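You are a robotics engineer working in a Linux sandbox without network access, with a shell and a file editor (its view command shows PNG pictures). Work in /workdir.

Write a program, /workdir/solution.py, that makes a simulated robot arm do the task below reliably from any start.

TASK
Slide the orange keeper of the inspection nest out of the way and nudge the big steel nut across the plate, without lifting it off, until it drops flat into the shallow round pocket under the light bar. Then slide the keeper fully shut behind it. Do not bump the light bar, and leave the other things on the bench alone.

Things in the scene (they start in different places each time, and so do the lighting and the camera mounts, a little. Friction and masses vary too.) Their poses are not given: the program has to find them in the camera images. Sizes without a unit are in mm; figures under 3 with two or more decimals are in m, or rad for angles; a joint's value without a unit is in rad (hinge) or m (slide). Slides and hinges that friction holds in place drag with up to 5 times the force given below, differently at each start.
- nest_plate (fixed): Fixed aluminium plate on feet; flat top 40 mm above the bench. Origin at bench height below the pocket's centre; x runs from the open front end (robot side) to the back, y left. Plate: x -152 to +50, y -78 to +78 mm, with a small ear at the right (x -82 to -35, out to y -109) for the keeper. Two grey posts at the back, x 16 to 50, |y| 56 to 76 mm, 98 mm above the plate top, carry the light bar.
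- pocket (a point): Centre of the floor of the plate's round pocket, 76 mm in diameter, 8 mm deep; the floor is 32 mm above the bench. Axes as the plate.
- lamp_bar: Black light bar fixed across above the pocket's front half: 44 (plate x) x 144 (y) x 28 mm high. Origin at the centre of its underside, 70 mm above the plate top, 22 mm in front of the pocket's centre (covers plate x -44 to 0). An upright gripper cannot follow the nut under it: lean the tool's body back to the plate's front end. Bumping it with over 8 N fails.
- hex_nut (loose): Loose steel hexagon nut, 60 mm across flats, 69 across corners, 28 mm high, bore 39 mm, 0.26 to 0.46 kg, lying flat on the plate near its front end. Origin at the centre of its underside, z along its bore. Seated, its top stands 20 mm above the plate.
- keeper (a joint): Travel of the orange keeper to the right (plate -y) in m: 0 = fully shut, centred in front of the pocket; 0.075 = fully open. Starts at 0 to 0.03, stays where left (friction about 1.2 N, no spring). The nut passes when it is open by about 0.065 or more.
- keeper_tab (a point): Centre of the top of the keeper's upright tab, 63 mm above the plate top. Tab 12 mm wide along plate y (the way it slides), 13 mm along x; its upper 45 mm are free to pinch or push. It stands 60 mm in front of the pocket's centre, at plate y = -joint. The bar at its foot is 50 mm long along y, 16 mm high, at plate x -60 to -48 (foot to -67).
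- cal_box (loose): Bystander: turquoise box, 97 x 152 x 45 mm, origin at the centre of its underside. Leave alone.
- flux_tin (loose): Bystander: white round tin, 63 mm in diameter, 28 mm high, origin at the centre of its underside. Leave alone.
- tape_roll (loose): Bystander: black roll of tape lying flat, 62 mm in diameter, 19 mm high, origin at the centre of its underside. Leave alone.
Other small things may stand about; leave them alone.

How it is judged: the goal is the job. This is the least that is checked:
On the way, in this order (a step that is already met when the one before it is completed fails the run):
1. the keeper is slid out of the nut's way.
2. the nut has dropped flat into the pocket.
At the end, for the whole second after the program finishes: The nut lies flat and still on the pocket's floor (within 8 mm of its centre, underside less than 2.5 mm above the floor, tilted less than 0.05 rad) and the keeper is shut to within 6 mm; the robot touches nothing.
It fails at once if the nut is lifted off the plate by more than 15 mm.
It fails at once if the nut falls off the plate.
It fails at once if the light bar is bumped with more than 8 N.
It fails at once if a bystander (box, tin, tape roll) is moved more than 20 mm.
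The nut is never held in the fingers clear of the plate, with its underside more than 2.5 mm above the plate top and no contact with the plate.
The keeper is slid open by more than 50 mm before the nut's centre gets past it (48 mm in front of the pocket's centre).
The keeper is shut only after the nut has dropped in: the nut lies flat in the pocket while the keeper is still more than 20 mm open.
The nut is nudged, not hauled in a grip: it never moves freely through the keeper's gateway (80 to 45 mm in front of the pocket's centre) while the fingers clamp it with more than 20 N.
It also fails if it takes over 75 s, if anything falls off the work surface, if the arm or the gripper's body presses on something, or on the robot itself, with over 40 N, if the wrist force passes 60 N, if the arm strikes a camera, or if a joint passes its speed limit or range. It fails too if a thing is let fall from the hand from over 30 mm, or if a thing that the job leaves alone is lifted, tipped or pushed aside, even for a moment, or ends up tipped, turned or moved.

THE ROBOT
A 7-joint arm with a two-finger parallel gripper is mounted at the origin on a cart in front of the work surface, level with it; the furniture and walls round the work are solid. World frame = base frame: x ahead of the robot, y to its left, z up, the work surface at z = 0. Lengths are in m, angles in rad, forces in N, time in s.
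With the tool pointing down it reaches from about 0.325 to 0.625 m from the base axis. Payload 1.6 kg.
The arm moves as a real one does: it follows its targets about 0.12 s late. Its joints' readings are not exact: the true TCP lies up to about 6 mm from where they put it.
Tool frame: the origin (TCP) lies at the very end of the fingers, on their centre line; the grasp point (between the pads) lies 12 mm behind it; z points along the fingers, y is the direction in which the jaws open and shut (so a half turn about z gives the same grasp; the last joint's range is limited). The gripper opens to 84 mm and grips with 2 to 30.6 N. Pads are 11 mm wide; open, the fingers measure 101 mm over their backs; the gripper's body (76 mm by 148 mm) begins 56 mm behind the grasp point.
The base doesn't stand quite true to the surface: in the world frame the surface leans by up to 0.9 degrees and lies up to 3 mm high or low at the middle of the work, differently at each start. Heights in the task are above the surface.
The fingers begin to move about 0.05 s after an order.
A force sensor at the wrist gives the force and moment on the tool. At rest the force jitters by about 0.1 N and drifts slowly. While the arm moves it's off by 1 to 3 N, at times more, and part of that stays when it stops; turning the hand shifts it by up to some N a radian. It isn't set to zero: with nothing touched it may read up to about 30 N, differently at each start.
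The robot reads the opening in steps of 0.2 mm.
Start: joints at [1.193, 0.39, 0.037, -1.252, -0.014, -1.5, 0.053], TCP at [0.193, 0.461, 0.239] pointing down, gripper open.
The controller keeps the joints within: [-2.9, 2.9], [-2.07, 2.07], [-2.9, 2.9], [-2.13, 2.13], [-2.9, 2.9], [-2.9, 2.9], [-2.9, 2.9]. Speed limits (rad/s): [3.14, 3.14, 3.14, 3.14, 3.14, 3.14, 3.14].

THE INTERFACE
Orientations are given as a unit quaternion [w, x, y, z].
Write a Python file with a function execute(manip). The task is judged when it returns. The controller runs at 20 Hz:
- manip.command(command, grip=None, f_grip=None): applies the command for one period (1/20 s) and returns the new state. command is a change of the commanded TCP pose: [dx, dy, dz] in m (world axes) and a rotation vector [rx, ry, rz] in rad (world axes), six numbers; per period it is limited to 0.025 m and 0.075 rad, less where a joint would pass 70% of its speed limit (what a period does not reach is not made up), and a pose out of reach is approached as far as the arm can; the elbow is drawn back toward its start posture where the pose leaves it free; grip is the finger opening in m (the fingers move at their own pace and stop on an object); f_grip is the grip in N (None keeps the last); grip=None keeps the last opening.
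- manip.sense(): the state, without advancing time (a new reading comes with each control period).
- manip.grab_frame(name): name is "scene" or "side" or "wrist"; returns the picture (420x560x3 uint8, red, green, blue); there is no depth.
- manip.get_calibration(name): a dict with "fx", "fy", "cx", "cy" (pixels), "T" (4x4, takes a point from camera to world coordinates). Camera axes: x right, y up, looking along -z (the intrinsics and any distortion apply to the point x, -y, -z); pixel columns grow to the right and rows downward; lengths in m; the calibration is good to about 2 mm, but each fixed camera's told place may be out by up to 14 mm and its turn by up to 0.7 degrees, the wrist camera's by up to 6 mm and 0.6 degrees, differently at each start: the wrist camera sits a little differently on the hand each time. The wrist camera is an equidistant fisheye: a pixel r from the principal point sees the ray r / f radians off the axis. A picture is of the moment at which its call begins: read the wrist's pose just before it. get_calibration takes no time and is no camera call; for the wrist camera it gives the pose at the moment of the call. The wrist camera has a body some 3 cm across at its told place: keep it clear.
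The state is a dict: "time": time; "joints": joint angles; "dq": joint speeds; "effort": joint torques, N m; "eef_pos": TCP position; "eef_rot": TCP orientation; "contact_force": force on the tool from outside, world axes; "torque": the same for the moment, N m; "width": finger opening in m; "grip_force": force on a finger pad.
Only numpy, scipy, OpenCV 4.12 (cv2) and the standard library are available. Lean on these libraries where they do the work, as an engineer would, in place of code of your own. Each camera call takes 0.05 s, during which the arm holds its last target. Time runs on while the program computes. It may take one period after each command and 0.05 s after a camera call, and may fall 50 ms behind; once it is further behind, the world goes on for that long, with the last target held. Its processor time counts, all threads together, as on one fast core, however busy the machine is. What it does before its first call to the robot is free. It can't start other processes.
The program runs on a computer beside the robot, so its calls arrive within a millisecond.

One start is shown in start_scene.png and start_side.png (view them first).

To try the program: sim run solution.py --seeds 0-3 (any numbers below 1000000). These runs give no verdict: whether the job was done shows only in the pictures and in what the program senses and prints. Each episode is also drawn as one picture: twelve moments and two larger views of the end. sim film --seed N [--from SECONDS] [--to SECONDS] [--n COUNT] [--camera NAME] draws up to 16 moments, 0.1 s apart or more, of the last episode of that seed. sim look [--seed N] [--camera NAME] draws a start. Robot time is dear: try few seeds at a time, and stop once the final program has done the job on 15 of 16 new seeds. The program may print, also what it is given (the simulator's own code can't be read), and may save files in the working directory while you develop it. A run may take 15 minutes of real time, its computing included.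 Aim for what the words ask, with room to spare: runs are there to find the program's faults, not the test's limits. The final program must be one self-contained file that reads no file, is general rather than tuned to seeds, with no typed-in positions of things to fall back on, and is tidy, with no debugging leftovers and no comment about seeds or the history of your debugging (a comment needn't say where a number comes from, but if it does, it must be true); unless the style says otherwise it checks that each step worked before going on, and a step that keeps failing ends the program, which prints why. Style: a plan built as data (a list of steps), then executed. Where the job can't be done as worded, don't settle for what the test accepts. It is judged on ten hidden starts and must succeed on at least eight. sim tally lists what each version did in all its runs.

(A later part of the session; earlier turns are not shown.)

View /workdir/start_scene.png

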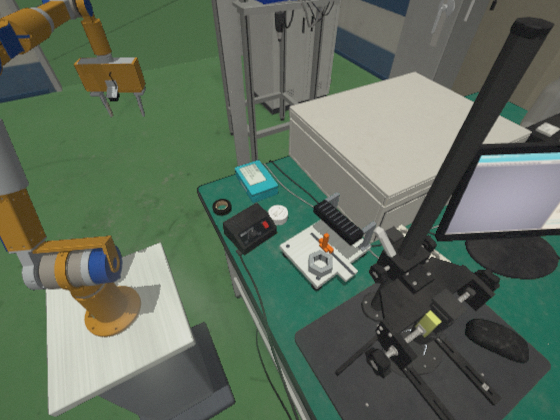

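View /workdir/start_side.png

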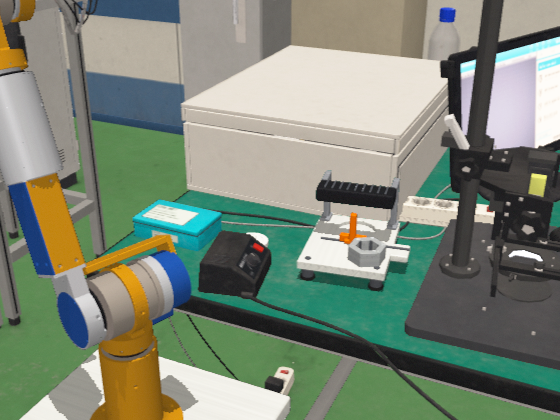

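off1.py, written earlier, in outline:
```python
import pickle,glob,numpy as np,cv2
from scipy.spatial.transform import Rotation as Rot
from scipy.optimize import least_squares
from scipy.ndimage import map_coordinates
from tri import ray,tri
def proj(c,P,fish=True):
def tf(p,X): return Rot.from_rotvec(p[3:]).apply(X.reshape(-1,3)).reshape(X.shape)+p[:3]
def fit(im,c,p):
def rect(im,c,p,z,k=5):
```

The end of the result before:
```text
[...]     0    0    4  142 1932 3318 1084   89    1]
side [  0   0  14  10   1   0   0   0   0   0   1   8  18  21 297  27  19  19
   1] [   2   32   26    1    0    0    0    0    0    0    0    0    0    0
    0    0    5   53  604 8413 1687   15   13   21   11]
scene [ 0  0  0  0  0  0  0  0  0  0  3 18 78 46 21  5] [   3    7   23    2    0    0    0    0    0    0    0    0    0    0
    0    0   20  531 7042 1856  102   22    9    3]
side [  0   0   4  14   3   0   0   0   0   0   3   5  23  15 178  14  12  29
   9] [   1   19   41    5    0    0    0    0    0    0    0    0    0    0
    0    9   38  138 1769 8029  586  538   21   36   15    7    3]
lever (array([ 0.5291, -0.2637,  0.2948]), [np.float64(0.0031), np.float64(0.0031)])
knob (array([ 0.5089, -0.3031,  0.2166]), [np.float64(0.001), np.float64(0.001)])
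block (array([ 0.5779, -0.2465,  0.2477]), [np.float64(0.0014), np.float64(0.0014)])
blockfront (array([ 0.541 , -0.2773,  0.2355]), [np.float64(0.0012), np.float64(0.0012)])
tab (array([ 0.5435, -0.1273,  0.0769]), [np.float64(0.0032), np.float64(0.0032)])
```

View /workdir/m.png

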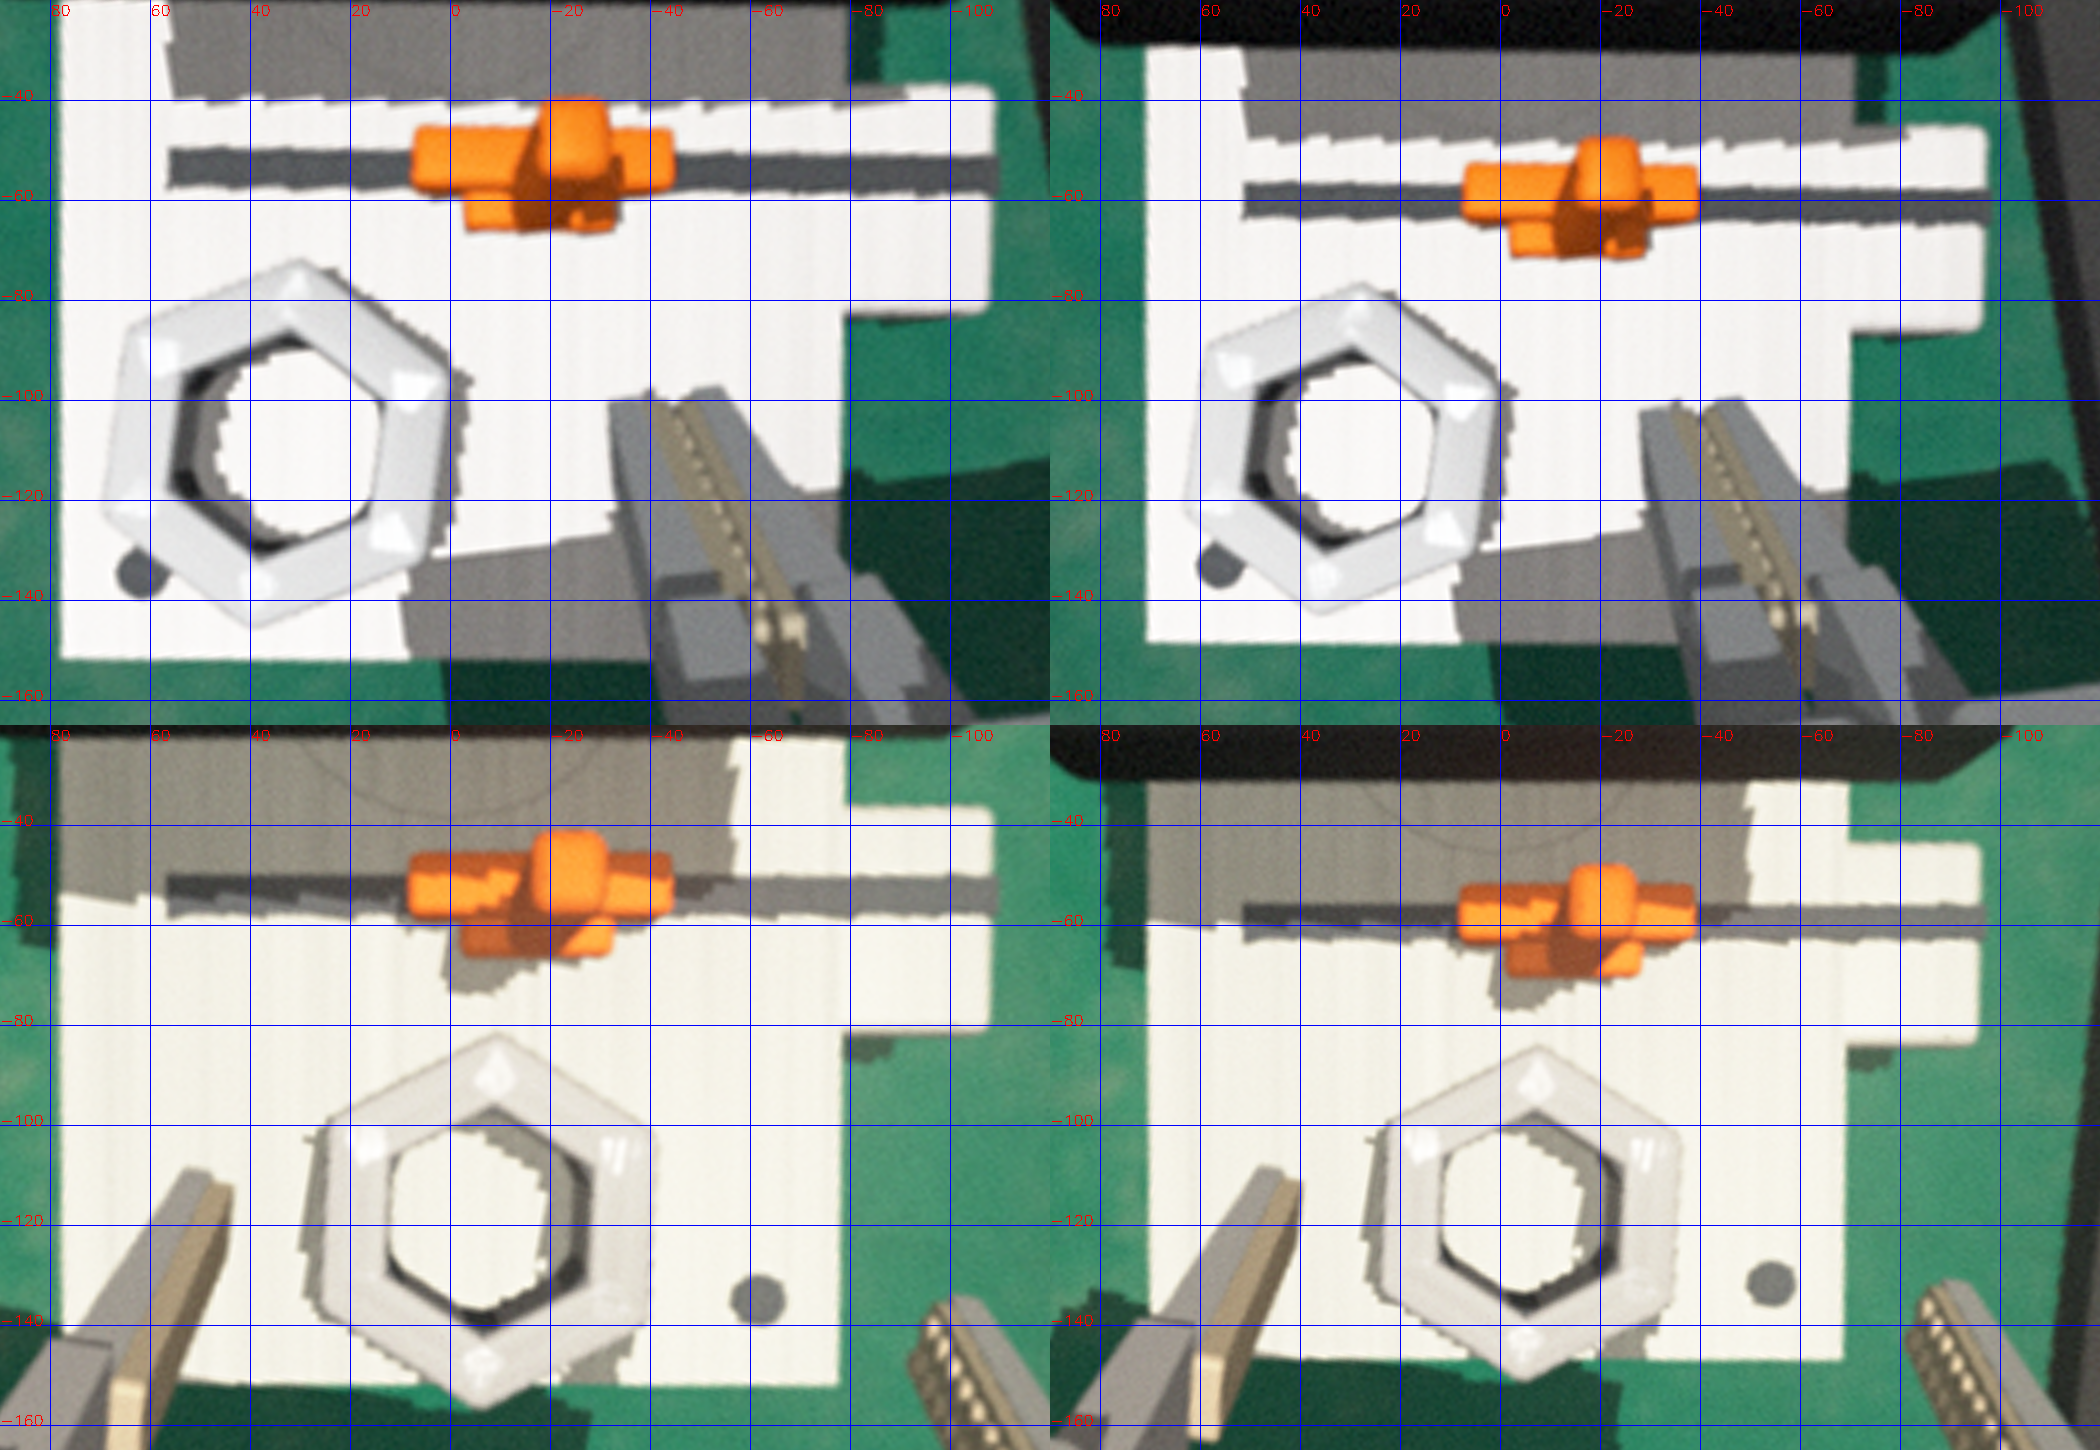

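```bash
cd /workdir; cat > off2.py <<'E'
from off1 import *
l0,s0=pickle.load(open(sorted(glob.glob('d/p1*'))[0],'rb'));l1,s1=pickle.load(open(sorted(glob.glob('d/p2*'))[0],'rb'))
P=np.array([s['eef_pos'] for s in l0]);F=np.array([s['contact_force'] for s in l0])
u=np.linspace(0,1,51);u=u*u*(3-2*u)
y=P[60:120,1];cmd=y[0]+(y[-1]-y[0])*np.r_[u[1:],np.ones(10)]
for lag in (1,1.5,2,2.5,3):print(lag,np.abs(np.interp(np.arange(60)-lag,np.arange(60),cmd)-y).max())
print(P[108:120]*1000);print(F[60:160:3]-F[59])
print([round(s['width'],4) for s in l0[118:140]])
def rf(s,x,k=9):
    im,c=s['wrist'];R=Rot.from_quat(s['s']['eef_rot'][[1,2,3,0]])
    Y,Z=np.meshgrid(np.arange(-60,60,1/k),np.arange(15,-50,-1/k))
    u=proj(c,R.apply(np.c_[0*Y.ravel()+x,Y.ravel(),Z.ravel()]/1000)+s['s']['eef_pos']).astype('f').reshape(*Y.shape,2)
    o=cv2.remap(im,u[...,0],u[...,1],cv2.INTER_CUBIC)
    for y in range(-60,60,10): cv2.line(o,((y+60)*k,0),((y+60)*k,2000),(0,0,255),1);cv2.putText(o,str(y),((y+60)*k,15),0,.5,(255,0,0),1)
    for z in range(10,-50,-10): cv2.line(o,(0,(15-z)*k),(2000,(15-z)*k),(0,0,255),1);cv2.putText(o,str(z),(0,(15-z)*k),0,.5,(255,0,0),1)
    return o
cv2.imwrite('m.png',np.vstack([np.hstack([rf(s0[1],5.5),rf(s0[3],5.5)]),np.hstack([rf(s1[5],5.5),rf(s1[1],5.5)])])[...,::-1])
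E
python3 off2.py
```

View /workdir/m.png

```text
1 0.00908322002444371
1.5 0.004878785930007217
2 0.0016995801615481698
2.5 0.004288650036137126
3 0.007734516353302263
[[ 473.4856 -128.219   222.0687]
 [ 473.8459 -129.8965  221.7471]
 [ 474.0995 -130.9127  221.5384]
 [ 474.2797 -131.3331  221.4159]
 [ 474.5146 -131.4289  221.2141]
 [ 474.7794 -131.4263  221.0621]
 [ 475.0988 -131.2175  220.9255]
 [ 475.4583 -130.8273  220.7659]
 [ 475.867  -130.2579  220.622 ]
 [ 476.0934 -129.9718  220.5668]
 [ 475.7815 -130.8864  220.7505]
 [ 475.4944 -131.3032  220.8874]]
[[-0.3343  0.037   0.4034]
 [-0.468   0.0602  0.755 ]
 [-0.0487  1.0465  0.1485]
 [-0.6937  0.5904  0.134 ]
 [ 0.007   0.2536  0.899 ]
 [-0.2917  0.8637  0.146 ]
 [-0.0042 -0.1535  0.4516]
 [ 0.0027 -0.2518  1.1284]
 [-1.0321  0.7751  0.5486]
 [ 0.5566  1.3159 -0.1694]
 [-0.564  -0.4123  0.8656]
 [-0.0491 -0.5195 -0.0036]
 [ 0.3107 -0.1938  0.4678]
 [-1.8183 -0.1894 -0.3877]
 [ 0.3897 -0.1687 -0.0447]
 [-0.4402  0.1445  0.7683]
 [-0.4975  0.2261  0.6326]
 [ 0.0044  0.0195  0.5883]
 [-0.1579 -0.0345  0.745 ]
 [-0.2606  0.6446  0.4614]
 [-0.069   0.4977  0.6153]
 [-0.3773  0.3786  0.5418]
 [ 0.2157  0.1985  0.408 ]
 [-0.5543  0.2071  0.5322]
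 [-0.5228  0.1856  1.0884]
 [-0.1344  0.7182  1.1297]
 [-0.3608  0.3104 -0.1258]
 [-0.249   0.325   1.238 ]
 [ 0.1221  0.6299  0.6428]
 [-0.2822  0.4508  0.358 ]
 [-0.0353  0.25    0.7416]
 [-0.2217  0.3016  0.7923]
 [-0.1313  0.4707  0.8481]
 [ 0.0328  0.3058  0.6878]]
[0.0845, 0.0845, 0.0845, 0.0795, 0.0705, 0.06, 0.049, 0.038, 0.0328, 0.031, 0.0302, 0.03, 0.03, 0.03, 0.03, 0.03, 0.03, 0.03, 0.03, 0.03, 0.03, 0.03]
```

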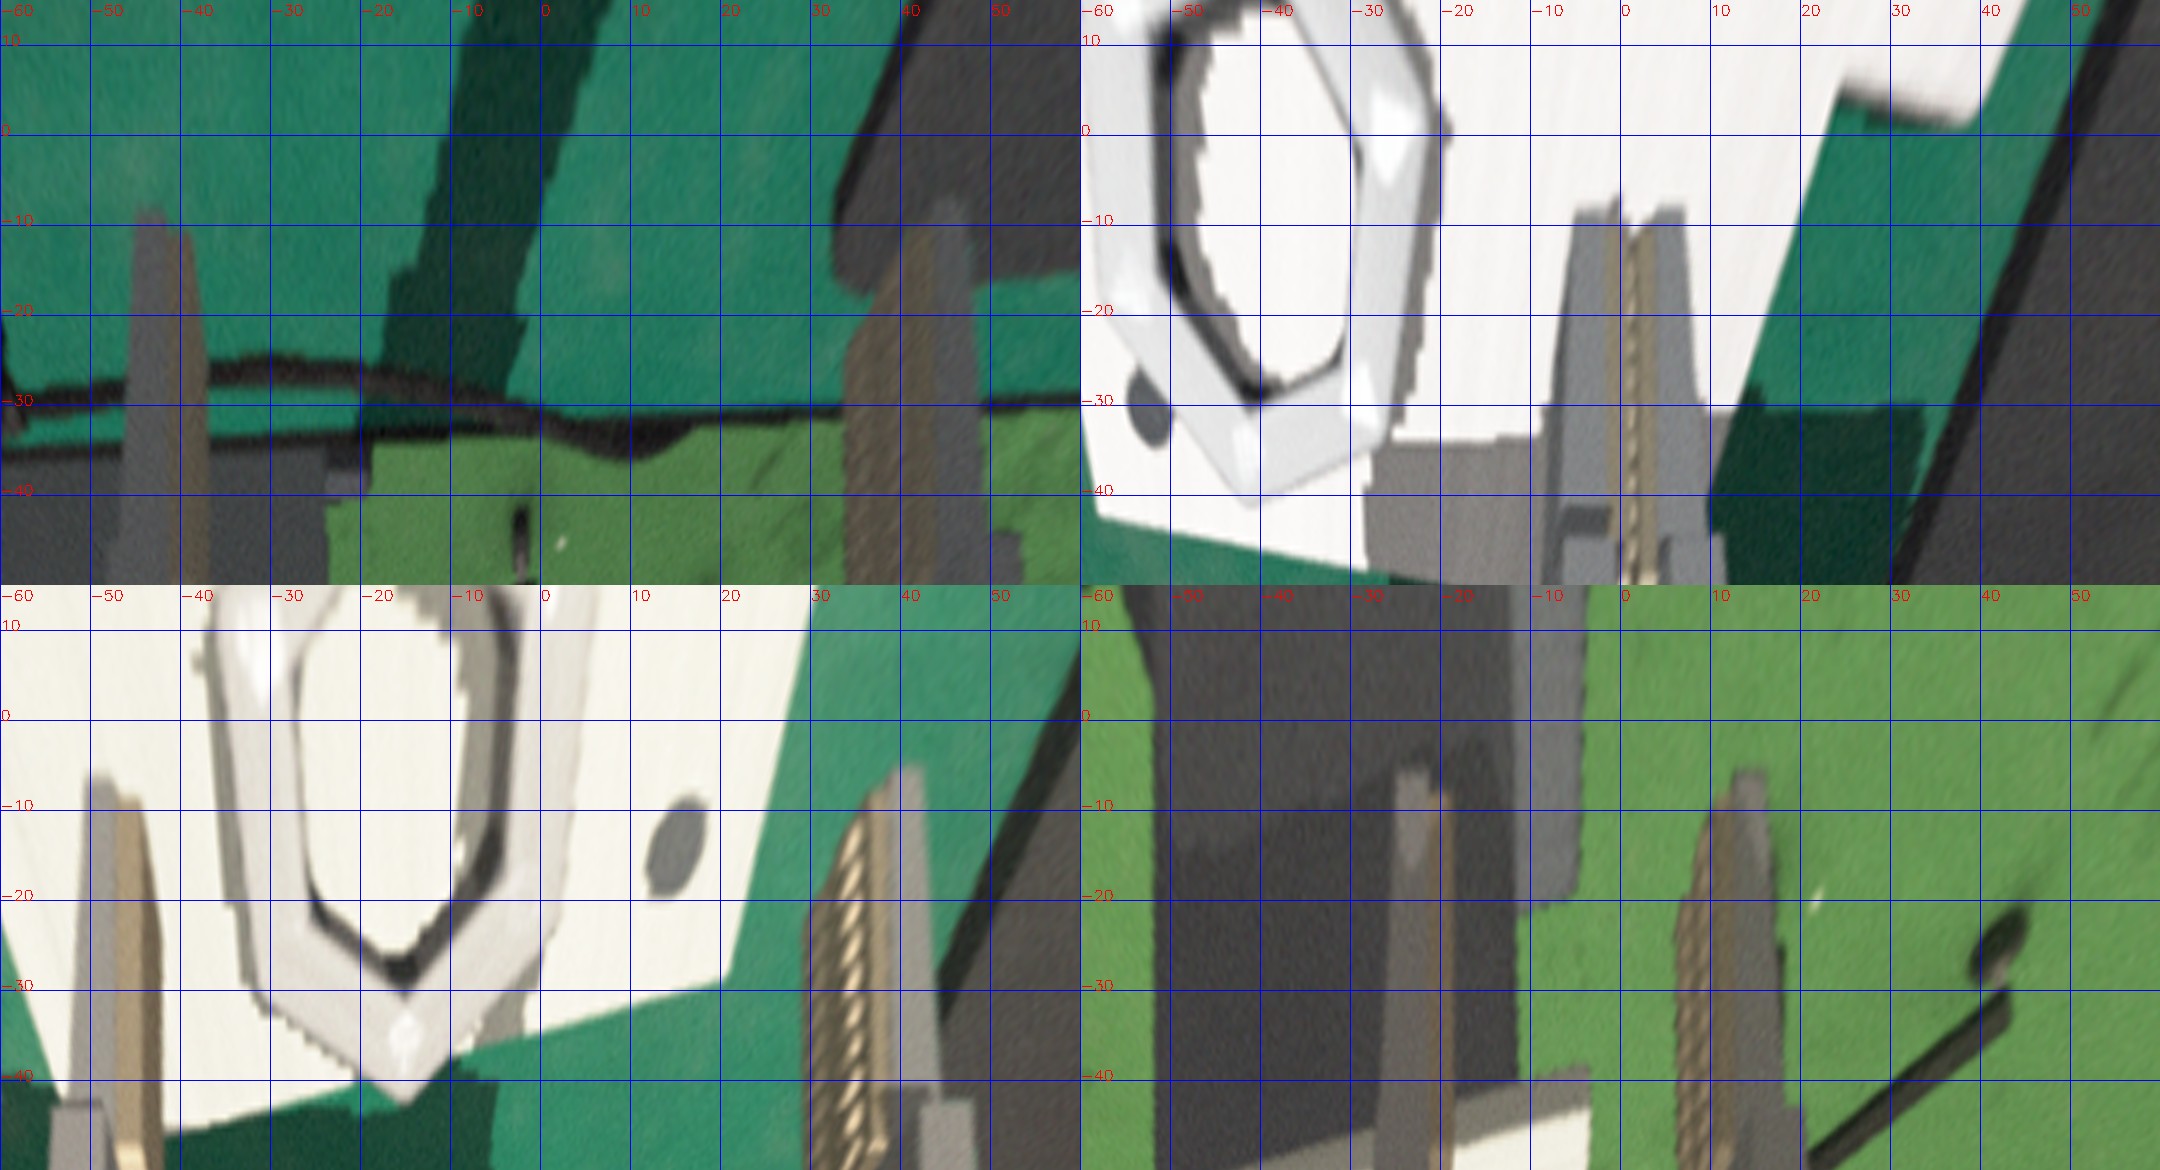

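```bash
cd /workdir; cat > solution.py <<'E'
"""Open the nest's keeper, nudge the nut into the pocket, shut the keeper.

The fixed cameras find the orange keeper roughly. The wrist camera, whose place on the
hand is first measured against the fingertips, then measures plate, keeper and nut.
Nothing is ever gripped: keeper and nut are only pushed.

Lengths are in m. The plate frame has its origin in the plate's top face above the
pocket's centre, x toward the back, y to the left.
"""
from collections import namedtuple

import cv2
import numpy as np
from scipy.ndimage import map_coordinates
from scipy.optimize import least_squares
from scipy.spatial.transform import Rotation

MM = 1e-3
PERIOD = 0.05
TIME_LIMIT = 73.0

# The nest. Outlines are segments (x0, y0, x1, y1) with the brighter side on their right.
PLATE_HEIGHT = 40 * MM
PLATE_EDGES = MM * np.array([
    (-152, -75, -152, 75), (-149, 78, -20, 78), (-88, -78, -149, -78),   # rim
    (-50, -104, -50, 53), (-58, 53, -58, -104), (-51, 56, -57, 56)])     # keeper's slot
KEEPER_TRAVEL = 75 * MM
KEEPER_BOXES = MM * np.array([                                           # bar, foot, tab
    [(-60, -25, 0), (-48, 25, 16)], [(-67, -14, 0), (-60, 14, 10)],
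    [(-66.5, -6, 0), (-53.5, 6, 63)]])
TAB_X, TAB_HALF_WIDTH = -60 * MM, 6 * MM
POCKET_RADIUS, POCKET_DEPTH = 38 * MM, 8 * MM
NUT_FLAT, NUT_CORNER, NUT_BORE = 30 * MM, 34.6 * MM, 18 * MM             # from its centre
NUT_EDGE_HEIGHT = 26.5 * MM                                              # the rounded top edge

# The hand.
JAWS_OPEN = 84 * MM
JAWS_PUSH = 36 * MM      # contacts some 60 degrees apart centre a hexagon however it is turned
FINGER_THICKNESS = 7.5 * MM
TIP_HALF_WIDTH = 3.5 * MM
PUSH_HEIGHT = 11 * MM


class StepFailed(Exception):
    """A step did not work; it may be tried again."""


class OutOfTime(Exception):
    """The time allowed for the job is used up."""


# ---------------------------------------------------------------- geometry

class Pose(namedtuple("Pose", "pos rot")):
    def apply(self, points):
        return np.asarray(points) @ self.rot.as_matrix().T + self.pos

    def __mul__(self, other):
        return Pose(self.apply(other.pos), self.rot * other.rot)

    def inv(self):
        return Pose(-self.rot.inv().apply(self.pos), self.rot.inv())


def flat_pose(x, y, z, yaw):
    return Pose(np.array([x, y, z]), Rotation.from_euler("z", yaw))


def tool_pose(x, y, z, lean):
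    """Fingers down, jaws along y, the body leaning back toward -x."""
    return Pose(np.array([x, y, z]), Rotation.from_euler("xy", [np.pi, -lean]))


def sample_segments(segments, spacing):
    """Points along 2-D segments, with the unit normals to their right."""
    points, normals = [], []
    for start, end in np.reshape(segments, (-1, 2, 2)):
        length = np.linalg.norm(end - start)
        count = max(2, int(length / spacing))
        points.append(np.linspace(start, end, count))
        normals.append(np.tile([end[1] - start[1], start[0] - end[0]], (count, 1)) / length)
    return np.vstack(points), np.vstack(normals)


def at_height(points, z):
    return np.concatenate([points, np.full(points.shape[:-1] + (1,), z)], axis=-1)


def hexagon(flat_radius):
    """Sides of a hexagon with a corner on the x axis."""
    angles = np.arange(6) * np.pi / 3
    corners = flat_radius / np.cos(np.pi / 6) * np.c_[np.cos(angles), np.sin(angles)]
    return np.hstack([corners, np.roll(corners, -1, axis=0)])


# ---------------------------------------------------------------- vision

class View:
    """A picture with the pose and lens of its camera."""

    def __init__(self, image, lens, camera, fisheye):
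        self.image, self.lens, self.camera, self.fisheye = image, lens, camera, fisheye

    def project(self, frame, points):
        """Pixels (column, row) of points given in a frame."""
        p = (self.camera.inv() * frame).apply(points)
        x, y, depth = p[..., 0], -p[..., 1], -p[..., 2]
        radius = np.hypot(x, y) + 1e-12
        scale = np.arctan2(radius, depth) / radius if self.fisheye else 1 / depth
        return np.stack([self.lens["cx"] + self.lens["fx"] * x * scale,
                         self.lens["cy"] + self.lens["fy"] * y * scale], axis=-1)

    def sample(self, picture, frame, points):
        """Values of a picture of this view's size at a 2-D grid of points."""
        pixels = self.project(frame, points).astype(np.float32)
        return cv2.remap(picture, pixels, None, cv2.INTER_LINEAR)

    def red(self):
        """The channel in which the plate differs most from the green bench."""
        return self.image[..., 0].astype(np.float32)

    def orange(self):
        hsv = cv2.cvtColor(self.image, cv2.COLOR_RGB2HSV)
        return cv2.inRange(hsv, (7, 130, 70), (16, 255, 255)).astype(np.float32) / 255


def grid(x_range, y_range, step):
    axes = [np.arange(low, high + step / 2, step) for low, high in (x_range, y_range)]
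    return np.stack(np.meshgrid(*axes), axis=-1)


def find_keeper_roughly(views):
    """World position of the upright orange thing within reach that all views see."""
    spots = grid((0.3, 0.75), (-0.45, 0.45), 4 * MM)
    world = flat_pose(0, 0, 0, 0)
    evidence = np.ones(spots.shape[:2], np.float32)
    for view in views:
        mask = view.orange()
        seen = np.mean([view.sample(mask, world, at_height(spots, PLATE_HEIGHT + z))
                        for z in np.linspace(0, 63 * MM, 8)], axis=0)
        evidence *= cv2.GaussianBlur(seen, (0, 0), 3)
    if evidence.max() < 2e-3:
        raise StepFailed("the fixed cameras do not see the keeper")
    return spots.reshape(-1, 2)[evidence.argmax()]


def match_outline(view, frame, z, segments, x_range, y_range, angles, step, contrast):
    """Best (score, x, y, angle) of a flat outline lying at height z in a frame.

    The score, at most 1, is the share of the outline that lies along edges of the picture,
    whichever side is the brighter; an edge of the given relative contrast counts half.
    """
    points, normals = sample_segments(segments, step)
    half = int(np.linalg.norm(points, axis=1).max() / step) + 2
    margin = half * step * np.array([-1, 1])
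    spots = grid(x_range + margin, y_range + margin, step)
    flat = np.log(view.sample(view.red(), frame, at_height(spots, z)) + 20)
    gx, gy = cv2.Sobel(flat, -1, 1, 0, scale=0.25), cv2.Sobel(flat, -1, 0, 1, scale=0.25)
    field = np.dstack([gx * gx - gy * gy, 2 * gx * gy])
    field /= (gx * gx + gy * gy + contrast ** 2)[..., None]
    field = cv2.GaussianBlur(field, (0, 0), 0.7)
    best = (-np.inf,)
    for angle in angles:
        turn = Rotation.from_euler("z", angle).as_matrix()[:2, :2]
        cells = np.rint(points @ turn.T / step).astype(int) + half
        doubled = 2 * (np.arctan2(normals[:, 1], normals[:, 0]) + angle)
        template = np.zeros((2 * half + 1, 2 * half + 1, 2), np.float32)
        np.add.at(template, (cells[:, 1], cells[:, 0]), np.c_[np.cos(doubled), np.sin(doubled)])
        scores = cv2.matchTemplate(field, template, cv2.TM_CCORR) / len(points)
        _, score, _, (col, row) = cv2.minMaxLoc(scores)
        if score > best[0]:
            weights = np.clip(scores - 0.9 * score, 0, None)
            rows, cols = np.indices(scores.shape)
            weights *= np.hypot(rows - row, cols - col) < 3
            centre = np.array([(weights * cols).sum(), (weights * rows).sum()]) / weights.sum()
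            best = (score, *(spots[half, half] + step * centre), angle)
    return best


def fit_edges(picture, project, points, normals, sigmas, reaches, min_step):
    """Parameters that lay model edges on the picture's, and the share of edge found.

    project(parameters, points) gives pixels; normals point to the brighter side; sigmas
    hold the parameters near zero; reaches are the search distances in pixels, per round.
    """
    params = np.zeros(len(sigmas))
    for reach in reaches:
        pixels = project(params, points)
        across = project(params, points + 0.1 * MM * normals) - pixels
        across /= np.linalg.norm(across, axis=1, keepdims=True)
        offsets = np.arange(-reach - 1, reach + 1.1, 0.25)
        line = pixels[:, None] + offsets[:, None] * across[:, None]
        profile = map_coordinates(picture, [line[..., 1], line[..., 0]], order=1, mode="nearest")
        rise = profile[:, 8:] - profile[:, :-8]
        found = rise.max(axis=1) > min_step
        edges = pixels + offsets[4:-4][rise.argmax(axis=1), None] * across

        def misses(p):
            return ((project(p, points) - edges) * across).sum(axis=1)[found]

        params = least_squares(lambda p: np.r_[misses(p), p / sigmas], params, x_scale=sigmas,
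                               loss="soft_l1", f_scale=0.3, max_nfev=12).x
    return params, np.sum(np.abs(misses(params)) < 1) / len(points)


def measure_camera_shift(view, frames, width):
    """How far the wrist camera sits from its told place, in the tool frame.

    The view's camera pose is in the tool frame. The frames show the open fingers before
    a changing green floor and bench: the fingers are what is never green.
    """
    green = np.max([f[..., 1].astype(np.float32) - f[..., 0] for f in frames], axis=0)
    back = np.linspace(2 * MM, 14 * MM, 12)
    end = np.linspace(3.2 * MM, 5.2 * MM, 6)
    points, normals = [], []
    for side in (-1, 1):
        points += [(TIP_HALF_WIDTH + 0.1 * b, side * (width / 2 + 6.1 * MM + 0.065 * b), -b)
                   for b in back]
        points += [(TIP_HALF_WIDTH, side * (width / 2 + e), 0) for e in end]
        normals += [(0, side, 0)] * len(back) + [(0, 0, 1)] * len(end)
    points, normals = np.array(points), np.array(normals, float)
    tool = flat_pose(0, 0, 0, 0)

    def greenness(model):
        pixels = view.project(tool, model)
        return map_coordinates(green, [pixels[..., 1], pixels[..., 0]], order=1).clip(0, 40)

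    shifts = at_height(grid((-12 * MM, 12 * MM), (-10 * MM, 10 * MM), 0.5 * MM), 0).reshape(-1, 1, 3)
    contrast = greenness(points + 1.5 * MM * normals - shifts) \
        - greenness(points - 1.5 * MM * normals - shifts)
    rough = shifts[contrast.sum(axis=1).argmax(), 0]
    fine, share = fit_edges(green, lambda p, model: view.project(tool, model - rough - p),
                            points, normals, np.full(3, 20 * MM), (4, 3, 2), 10)
    if share < 0.7 or np.linalg.norm(rough + fine) > 14 * MM:
        raise StepFailed("the wrist camera does not make out the fingertips")
    return rough + fine


def find_plate_roughly(view, keeper_xy):
    """Plate pose from a wrist view, given roughly where the keeper stands."""
    anchor = np.array([TAB_X, -15 * MM])
    frame = flat_pose(*keeper_xy, PLATE_HEIGHT, 0)
    window = np.array([-50 * MM, 50 * MM])
    _, x, y, yaw = match_outline(view, frame, 0, PLATE_EDGES - np.tile(anchor, 2), window, window,
                                 np.arange(-0.7, 0.71, 0.025), 2 * MM, 0.3)
    return frame * flat_pose(x, y, 0, yaw) * flat_pose(*-anchor, 0, 0)


def fit_plate(view, guess, reaches=(6, 3, 2)):
    """Plate pose refined on a wrist view."""
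    pivot = flat_pose(-90 * MM, 0, 0, 0)
    points, normals = sample_segments(PLATE_EDGES, 3 * MM)
    level = flat_pose(*(guess * pivot).pos, guess.rot.as_euler("zyx")[0])

    def moved(p):
        return level * Pose(p[:3], Rotation.from_rotvec(p[3:])) * pivot.inv()

    sigmas = np.array([10 * MM, 10 * MM, 10 * MM, 0.01, 0.01, 0.05])
    params, share = fit_edges(view.red(), lambda p, model: view.project(moved(p), model),
                              at_height(points, 0), at_height(normals, 0), sigmas, reaches, 25)
    if share < 0.35:
        raise StepFailed(f"only {share:.0%} of the plate's outline is found")
    return moved(params)


def measure_keeper(view, plate):
    """The keeper's travel: where its silhouette best covers the orange in the view."""
    mask = view.orange()
    corners = np.array([np.stack(np.meshgrid(*box.T), axis=-1).reshape(-1, 3)
                        for box in KEEPER_BOXES])
    travels = np.arange(-6 * MM, KEEPER_TRAVEL + 6 * MM, 0.5 * MM)
    pixels = view.project(plate, corners - travels[:, None, None, None] * np.array([0, 1, 0]))
    left, top = np.maximum(pixels.reshape(-1, 2).min(axis=0).astype(int) - 5, 0)
    right, bottom = pixels.reshape(-1, 2).max(axis=0).astype(int) + 5
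    mask = mask[top:bottom, left:right]
    overlaps = []
    for boxes in np.rint((pixels - (left, top)) * 16).astype(np.int32):
        silhouette = np.zeros_like(mask)
        for box in boxes:
            cv2.fillConvexPoly(silhouette, cv2.convexHull(box), 1.0, shift=4)
        overlaps.append((silhouette * mask).sum() / np.maximum(silhouette, mask).sum())
    overlaps = np.array(overlaps)
    if overlaps.max() < 0.5:
        raise StepFailed("the wrist camera does not see the keeper")
    return travels[overlaps > overlaps.max() - 0.02].mean()


Nut = namedtuple("Nut", "x y angle")


def find_nut(view, plate, x_range, y_range, sunk=0.0, min_score=0.25):
    """The nut's place in the plate frame, from the two hexagons of its top face."""
    score, *nut = match_outline(view, plate, NUT_EDGE_HEIGHT - sunk,
                                np.vstack([hexagon(NUT_FLAT), hexagon(NUT_BORE)]),
                                np.array(x_range), np.array(y_range),
                                np.radians(np.arange(0, 60, 2.5)), 1 * MM, 0.04)
    if score < min_score:
        raise StepFailed(f"the nut is not found (match {score:.2f})")
    return Nut(*nut)


# ---------------------------------------------------------------- arm

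class Arm:
    """Straight, force-guarded moves of the tool, and pictures."""

    def __init__(self, manip):
        self.manip = manip
        self.state = manip.sense()
        self.target = self.pose()
        self.camera_shift = np.zeros(3)

    def pose(self):
        return Pose(np.array(self.state["eef_pos"]),
                    Rotation.from_quat(np.roll(self.state["eef_rot"], -1)))

    def command(self, change=(0,) * 6, **jaws):
        self.state = self.manip.command(np.array(change, float), **jaws)
        if self.state["time"] > TIME_LIMIT:
            raise OutOfTime

    def wait(self, seconds):
        for _ in range(round(seconds / PERIOD)):
            self.command()

    def set_jaws(self, width):
        self.command(grip=width, f_grip=30.0)

    def aim(self, pose):
        self.command(np.r_[pose.pos - self.target.pos,
                           (pose.rot * self.target.rot.inv()).as_rotvec()])
        self.target = pose

    def settle(self):
        """Let the arm arrive, and make up what the controller left out."""
        self.wait(0.15)
        for _ in range(3):
            goal, here = self.target, self.pose()
            miss = np.r_[goal.pos - here.pos, (goal.rot * here.rot.inv()).as_rotvec()]
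            if np.linalg.norm(miss[:3]) < 2 * MM and np.linalg.norm(miss[3:]) < 0.015:
                return
            for _ in range(4):
                self.command(miss / 4)
            self.wait(0.2)
        if np.linalg.norm(self.target.pos - self.pose().pos) > 5 * MM:
            raise StepFailed("the arm does not reach its target")

    def glide(self, goal, speed, max_force, each=None):
        """Move toward a pose. Stops and returns False if the force grows past max_force."""
        start, rest = self.target, np.array(self.state["contact_force"])
        shift, turn = goal.pos - start.pos, (goal.rot * start.rot.inv()).as_rotvec()
        cruise = max(np.linalg.norm(shift) / speed, np.linalg.norm(turn) / 0.7, 0.15) / PERIOD
        ramp = int(np.clip(speed / 0.5 / PERIOD, 2, 10))
        pace = np.convolve(np.ones(int(np.ceil(cruise))), np.ones(ramp))
        for count, part in enumerate(np.r_[np.cumsum(pace) / pace.sum(), 1, 1]):
            self.aim(Pose(start.pos + part * shift, Rotation.from_rotvec(part * turn) * start.rot))
            if np.linalg.norm(self.state["contact_force"] - rest) > max_force:
                self.aim(self.pose())
                return False
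            if each:
                each(count)
        return True

    def move(self, goal, speed=0.15, max_force=10.0, each=None):
        """Move to a pose where no obstacle is expected."""
        start = self.target
        if not self.glide(goal, speed, max_force, each):
            way_back = start.pos - self.target.pos
            part = min(1.0, 10 * MM / (np.linalg.norm(way_back) + 1e-9))
            self.glide(Pose(self.target.pos + part * way_back, self.target.rot), 0.05, np.inf)
            raise StepFailed("the hand met an obstacle")
        self.settle()

    def view(self, name):
        lens = self.manip.get_calibration(name)
        camera = Pose(np.array(lens["T"])[:3, 3], Rotation.from_matrix(np.array(lens["T"])[:3, :3]))
        self.state = self.manip.sense()
        if name == "wrist":
            camera = Pose(camera.pos + self.pose().rot.apply(self.camera_shift), camera.rot)
        return View(self.manip.grab_frame(name), lens, camera, fisheye=name == "wrist")


# ---------------------------------------------------------------- the job

SURVEY = tool_pose(-140 * MM, -10 * MM, 80 * MM, 0.25)
OVERHEAD = tool_pose(-25 * MM, 10 * MM, 135 * MM, 0.0)


def pushing_pose(x, y, z=PUSH_HEIGHT):
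    """Near upright at the plate's front, where the elbow allows no more; leaning at the bar."""
    return tool_pose(x, y, z, np.interp(x, [-160 * MM, -35 * MM], [0.2, 0.7]))


class Job:
    """The actions and checks that the plan is made of, and what they have measured."""

    def __init__(self, manip):
        self.arm = Arm(manip)
        self.keeper_xy = self.plate = self.keeper = self.nut = None

    def move(self, pose, **options):
        self.arm.move(self.plate * pose, **options)

    def tool(self):
        """The tool's position in the plate frame."""
        return self.plate.inv().apply(self.arm.pose().pos)

    def look(self):
        view = self.arm.view("wrist")
        self.plate = fit_plate(view, self.plate)
        return view

    def survey(self):
        """Go to the pose from which the plate's front half is in plain view, and look."""
        self.withdraw()
        self.arm.set_jaws(JAWS_OPEN)
        self.move(SURVEY)
        view = self.look()
        self.keeper = measure_keeper(view, self.plate)
        return view

    def withdraw(self):
        """Bring the fingers up to the survey's height, clear of the light bar."""
        x, y, z = self.tool()
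        if z > 110 * MM and x > -80 * MM:
            self.move(tool_pose(-120 * MM, y, z, 0.2))
        elif z < 70 * MM:
            if x > -75 * MM and z < 30 * MM:
                x = -75 * MM
                self.move(pushing_pose(x, y), speed=0.08)
            self.move(tool_pose(x - 0.36 * (76 * MM - z), y, 76 * MM, 0.3))

    def locate_nut(self, view):
        self.nut = find_nut(view, self.plate, (-145 * MM, -15 * MM), (-65 * MM, 65 * MM))

    # -- actions

    def find_nest(self):
        self.keeper_xy = find_keeper_roughly([self.arm.view("scene"), self.arm.view("side")])

    def approach_nest(self):
        """Swing over to the nest, measuring the wrist camera's place on the way."""
        arm, frames = self.arm, []

        def snap(count):
            if count % 6 == 0:
                frames.append(arm.manip.grab_frame("wrist"))

        start = arm.target
        goal = tool_pose(self.keeper_xy[0] - 90 * MM, self.keeper_xy[1] + 10 * MM, 0.2, 0.2)
        halfway = (start.pos + goal.pos) / 2
        radius = (np.linalg.norm(start.pos[:2]) + np.linalg.norm(goal.pos[:2])) / 2
        halfway[:2] *= radius / np.linalg.norm(halfway[:2])
        halfway[2] = 0.25
        arm.set_jaws(JAWS_OPEN)
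        arm.move(Pose(halfway, Rotation.concatenate([start.rot, goal.rot]).mean()), 0.3, 15, snap)
        arm.move(goal, 0.3, 15, snap)
        arm.camera_shift = np.zeros(3)
        view = arm.view("wrist")
        view.camera = arm.pose().inv() * view.camera
        arm.camera_shift = measure_camera_shift(view, frames + [view.image], arm.state["width"])

    def measure_nest(self):
        view = self.arm.view("wrist")
        self.plate = fit_plate(view, find_plate_roughly(view, self.keeper_xy), (8, 5, 3, 2))
        self.locate_nut(self.survey())

    def slide_keeper(self, travel):
        """Push the tab with the right finger, which keeps the wide hand over the plate:
        with the finger's back to open, with its pad to shut."""
        opening = travel > self.keeper
        way = -1 if opening else 1
        reach = JAWS_OPEN / 2 + (FINGER_THICKNESS if opening else 0) - way * TAB_HALF_WIDTH

        def beside_tab(y, back=0.0):
            return tool_pose(TAB_X + 3 * MM, y, 42 * MM, 0.35) * flat_pose(0, 0, -back, 0)

        start = reach - self.keeper - way * 7 * MM
        end = reach - travel + way * 1.5 * MM
        self.move(beside_tab(start, 38 * MM))
        self.move(beside_tab(start), speed=0.08, max_force=6)
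        if self.arm.glide(self.plate * beside_tab(end - way * 7 * MM), 0.05, 14):
            self.arm.glide(self.plate * beside_tab(end), 0.015, 8)
        self.move(beside_tab(self.tool()[1] - way * 4 * MM), speed=0.05, max_force=30)

    def centre_nut(self):
        """Nudge the nut sideways onto the plate's centre line with one pad of the open jaws."""
        x, y, _ = self.nut
        if abs(y) < 5 * MM:
            return
        side = np.sign(y)
        start = y + side * (NUT_CORNER + 5 * MM - JAWS_OPEN / 2)
        end = side * (NUT_FLAT + 0.5 * MM - JAWS_OPEN / 2)
        self.move(tool_pose(x, start, 42 * MM, 0.2))
        self.move(tool_pose(x, start, 9 * MM, 0.2), speed=0.06, max_force=6)
        self.arm.glide(self.plate * tool_pose(x, end, 9 * MM, 0.2), 0.04, 12)
        clear = self.tool()[1] + side * 7 * MM
        self.move(tool_pose(x, clear, 9 * MM, 0.2), speed=0.05)
        self.move(tool_pose(x, clear, 42 * MM, 0.2))

    def push_nut(self):
        """Push the nut ahead of both fingertips, steering by sight while it can be seen,
        then gently on until it meets the pocket's far wall."""
        x = self.nut.x - NUT_CORNER - 8 * MM
        y = self.nut.y
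        self.arm.set_jaws(JAWS_PUSH)
        self.move(pushing_pose(min(x, -80 * MM), y, 42 * MM))
        self.move(pushing_pose(min(x, -80 * MM), y), speed=0.07, max_force=6)
        drift = self.nut.y
        for stop in (-120 * MM, -100 * MM, -80 * MM):
            if stop < x + 20 * MM:
                continue
            y -= np.clip(drift, -0.3 * (stop - x), 0.3 * (stop - x))
            x = stop
            self.move(pushing_pose(x, y), speed=0.035, max_force=12)
            self.nut = find_nut(self.look(), self.plate, (x + 15 * MM, x + 50 * MM),
                                (y - 20 * MM, y + 20 * MM))
            drift, y = self.nut.y, self.tool()[1]
        if abs(drift) > 6 * MM:
            raise StepFailed(f"the nut strayed {drift / MM:.0f} mm from the centre line")
        y -= drift
        if self.arm.glide(self.plate * pushing_pose(-58 * MM, y), 0.03, 12) \
                and self.arm.glide(self.plate * pushing_pose(-38 * MM, y), 0.025, 12):
            self.arm.glide(self.plate * pushing_pose(-23 * MM, y), 0.012, 6)
        self.move(pushing_pose(self.tool()[0] - 6 * MM, y), speed=0.04, max_force=30)

    # -- checks

    def check_keeper_open(self):
        self.locate_nut(self.survey())
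        if self.keeper < KEEPER_TRAVEL - 5 * MM:
            raise StepFailed(f"the keeper is only {self.keeper / MM:.0f} mm open")

    def check_nut_centred(self):
        self.locate_nut(self.survey())
        if abs(self.nut.y) > 8 * MM:
            raise StepFailed(f"the nut is {self.nut.y / MM:.0f} mm off the centre line")

    def check_nut_seated(self):
        window = (-15 * MM, 15 * MM)
        front = find_nut(self.survey(), self.plate, window, window, POCKET_DEPTH, 0)
        self.move(tool_pose(-120 * MM, 0, 135 * MM, 0.2))
        self.move(OVERHEAD)
        view = self.arm.view("wrist")
        top = find_nut(view, fit_plate(view, self.plate), window, window, POCKET_DEPTH, 0)
        self.survey()

    def check_keeper_shut(self):
        self.survey()
        if self.keeper > 3 * MM:
            raise StepFailed(f"the keeper is still {self.keeper / MM:.0f} mm open")


Step = namedtuple("Step", "name action check tries")


def build_plan(job):
    """The steps in order. Measuring steps have no separate check: they judge their own fit."""
    return [
        Step("find the nest", job.find_nest, None, 2),
        Step("approach the nest", job.approach_nest, None, 2),
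        Step("measure plate, keeper and nut", job.measure_nest, None, 2),
        Step("open the keeper", lambda: job.slide_keeper(KEEPER_TRAVEL), job.check_keeper_open, 3),
        Step("centre the nut", job.centre_nut, job.check_nut_centred, 3),
        Step("push the nut into the pocket", job.push_nut, job.check_nut_seated, 1),
        Step("shut the keeper", lambda: job.slide_keeper(0.0), job.check_keeper_shut, 3),
    ]


def run_step(step):
    for attempt in range(1, step.tries + 1):
        try:
            step.action()
            if step.check:
                step.check()
            return True
        except StepFailed as why:
            print(f"{step.name}, try {attempt} of {step.tries}: {why}")
    return False


def execute(manip):
    for step in build_plan(Job(manip)):
        try:
            if not run_step(step):
                print(f"Stopped: could not {step.name}.")
                return
        except OutOfTime:
            print(f"Stopped: time ran out while trying to {step.name}.")
            return
    print("Done: the nut lies in the pocket and the keeper is shut.")
E
cat > off3.py <<'E'
import pickle,glob,time,numpy as np,cv2
from solution import *
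np.set_printoptions(precision=4,suppress=True)
def V(s,n,shift=np.zeros(3)):
    im,c=s[n];R=Rotation.from_quat(np.roll(s['s']['eef_rot'],-1))
    return View(im,c,Pose(c['T'][:3,3]+(R.apply(shift) if n=='wrist' else 0),Rotation.from_matrix(c['T'][:3,:3])),n=='wrist')
for f in sorted(glob.glob('d/p[12]*')):
    _,sh=pickle.load(open(f,'rb'))
    t=time.time();k=find_keeper_roughly([V(sh[0],'scene'),V(sh[0],'side')]);print(k,time.time()-t)
    for i,s in enumerate(sh[1:]):
        v=V(s,'wrist')
        try:
            t=time.time();p=find_plate_roughly(v,k);t1=time.time();p=fit_plate(v,p,(8,5,3,2));t2=time.time();q=measure_keeper(v,p);t3=time.time();n=find_nut(v,p,(-.145,-.015),(-.065,.065))
            print(i,p.pos,p.rot.as_rotvec(),round(q,4),np.array(n),np.diff([t,t1,t2,t3,time.time()]))
        except StepFailed as e: print(i,e)
E
python3 off3.py
```

```text
[ 0.524 -0.138] 0.1067359447479248
0 [ 0.5892 -0.1267  0.0413] [ 0.0169  0.0016 -0.1388] 0.0165 [-0.1083  0.0326  0.9163] [0.3602 0.1288 0.0214 0.1803]
1 [ 0.5888 -0.1269  0.0402] [ 0.0098  0.0007 -0.136 ] 0.0168 [-0.1084  0.0328  0.9163] [0.3333 0.1002 0.0209 0.156 ]
2 [ 0.5887 -0.1276  0.0394] [ 0.0017  0.0026 -0.1382] 0.0165 [-0.1085  0.0326  0.9163] [0.2233 0.0663 0.0133 0.1183]
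3 [ 0.5887 -0.1285  0.0388] [ 0.0003  0.0014 -0.1391] 0.0168 [-0.1086  0.0326  0.9163] [0.2899 0.0946 0.0196 0.1619]
4 [ 0.5894 -0.1231  0.0397] [ 0.004  -0.0008 -0.1359] 0.0163 [-0.1089  0.0325  0.9163] [0.2983 0.076  0.0231 0.1712]
[ 0.528 -0.134] 0.05360865592956543
0 [ 0.5841 -0.087   0.0397] [0.0006 0.005  0.1573] 0.0163 [-0.1159 -0.0065  1.0036] [0.3123 0.0891 0.0167 0.1577]
1 only 13% of the plate's outline is found
2 [ 0.5842 -0.087   0.04  ] [0.0005 0.0035 0.1573] 0.0163 [-0.1158 -0.0065  1.0036] [0.2499 0.0677 0.0134 0.1352]
3 [ 0.5849 -0.087   0.0371] [-0.0007  0.0137  0.1593] 0.0163 [-0.1165 -0.0065  1.0036] [0.2338 0.0861 0.0209 0.1521]
4 [ 0.5836 -0.0883  0.0369] [-0.0006  0.0122  0.1583] 0.0163 [-0.1164 -0.0065  1.0036] [0.2324 0.0675 0.0151 0.1221]
5 [ 0.5836 -0.0884  0.0366] [-0.0021  0.0136  0.1576] 0.016 [-0.1167 -0.0064  0.    ] [0.2364 0.074  0.0153 0.1221]
```

```bash
cd /workdir; cat > dev.py <<'E'
import numpy as np, pickle, time, sys, types, traceback
S=types.ModuleType('solution'); sys.modules['solution']=S
exec(compile(open('/workdir/solution.py').read(),'solution.py','exec'),S.__dict__)
class Rec:
    def __init__(s,m): s.m=m; s.log=[]; s.shots=[]; s.job=None
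    def command(s,c,**k):
        st=s.m.command(c,**k); j=s.job
        st=dict(st)
        if j is not None and j.plate is not None: st['plate']=(j.plate.pos,j.plate.rot.as_quat()); st['target']=j.arm.target.pos
        s.log.append(st); return st
    def sense(s): return s.m.sense()
    def get_calibration(s,n): return s.m.get_calibration(n)
    def grab_frame(s,n):
        st=s.m.sense(); c=s.m.get_calibration(n); im=s.m.grab_frame(n); j=s.job
        s.shots.append(dict(n=n,s=st,c=c,im=im,shift=j.arm.camera_shift,plate=None if j.plate is None else (j.plate.pos,j.plate.rot.as_quat()))); return im
def execute(m):
    np.set_printoptions(precision=1,suppress=True,linewidth=150)
    r=Rec(m); now=lambda:'%5.1f'%m.sense()['time']
    def wrap(name,fmt):
        f=getattr(S,name)
        def g(*a,**k):
            o=f(*a,**k); t=fmt(o,a)
            if t: print(now(),name,t)
            return o
        setattr(S,name,g)
    wrap('measure_camera_shift',lambda o,a:str(o*1e3))
    wrap('fit_plate',lambda o,a:'%s %s'%(o.pos*1e3,np.degrees(o.rot.as_rotvec())))
    wrap('measure_keeper',lambda o,a:'%.1f'%(o*1e3))
    wrap('match_outline',lambda o,a:'score %.2f xy %.1f %.1f ang %.0f | tool %s'%(o[0],o[1]*1e3,o[2]*1e3,np.degrees(o[3]),r.job.tool()*1e3 if r.job.plate else ''))
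    gl=S.Arm.glide
    def glide(s,goal,speed,mf,each=None):
        o=gl(s,goal,speed,mf,each)
        if not o: print(now(),'force stop',mf,r.job.tool()*1e3 if r.job.plate else '')
        return o
    S.Arm.glide=glide
    rs=S.run_step
    def run_step(st): print(now(),'==',st.name); return rs(st)
    S.run_step=run_step
    init=S.Job.__init__
    def ini(s,mm): r.job=s; init(s,mm)
    S.Job.__init__=ini
    try: S.execute(r)
    except Exception: print(traceback.format_exc())
    r.grab_frame('side')
    pickle.dump((r.log,r.shots),open('d/r_%d.pkl'%int(time.time()*1000),'wb'))
E
sim run dev.py --seeds 0
```

```text
seed 0: ran (33.21 s, 0.11 s of it while the program computed)
  peaks (forces smoothed over 0.04 s; joint_speed as a share of its limit): {'wrist_N': 4.03, 'joint_speed': 0.32}
  printed:
      0.0 == find the nest
      0.1 == approach the nest
      5.0 measure_camera_shift [ 2.2 -2.4 -0.1]
      5.0 == measure plate, keeper and nut
      5.0 match_outline score 0.63 xy 5.8 7.9 ang -7 | tool 
      5.1 fit_plate [ 590.9 -124.3   40.9] [ 0.9  0.2 -7.8]
      6.2 fit_plate [ 591.2 -124.5   40.1] [ 0.6  0.1 -7.9]
      6.2 measure_keeper 16.5
      6.2 match_outline score 0.67 xy -108.6 33.0 ang 53 | tool [-140.   -10.2   82.1]
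      6.2 == open the keeper
     13.5 fit_plate [ 591.2 -124.7   40.7] [ 0.9 -0.  -7.9]
     13.5 measure_keeper 74.8
     13.5 match_outline score 0.68 xy -108.5 33.2 ang 53 | tool [-138.8   -9.    80.7]
     13.5 == centre the nut
     19.1 fit_plate [ 591.3 -124.5   40.2] [ 1.   0.3 -7.9]
     19.1 measure_keeper 74.8
     19.2 match_outline score 0.74 xy -102.8 1.5 ang 2 | tool [-139.6   -9.    80.5]
     19.2 == push the nut into the pocket
     21.8 fit_plate [ 591.2 -125.1   40.1] [ 0.6 -0.  -7.9]
     21.8 match_outline score 0.77 xy -92.8 1.2 ang 2 | tool [-119.4    1.    12.4]
     23.3 fit_plate [ 591.  -125.4   40.6] [-0.2 -0.5 -8.1]
     23.3 match_outline score 0.54 xy -53.4 0.3 ang 0 | tool [-79.    0.2  12. ]
     29.8 fit_plate [ 591.2 -124.5   40.6] [ 0.5 -0.  -7.9]
     29.8 measure_keeper 74.8
     29.8 match_outline score 0.18 xy 15.0 -7.0 ang 2 | tool [-140.    -9.9   79.8]
    push the nut into the pocket, try 1 of 1: only 34% of the plate's outline is found
    Stopped: could not push the nut into the pocket.
seed 0 drawn, picture: /workdir/pics/film_4_0.png
1 run
```

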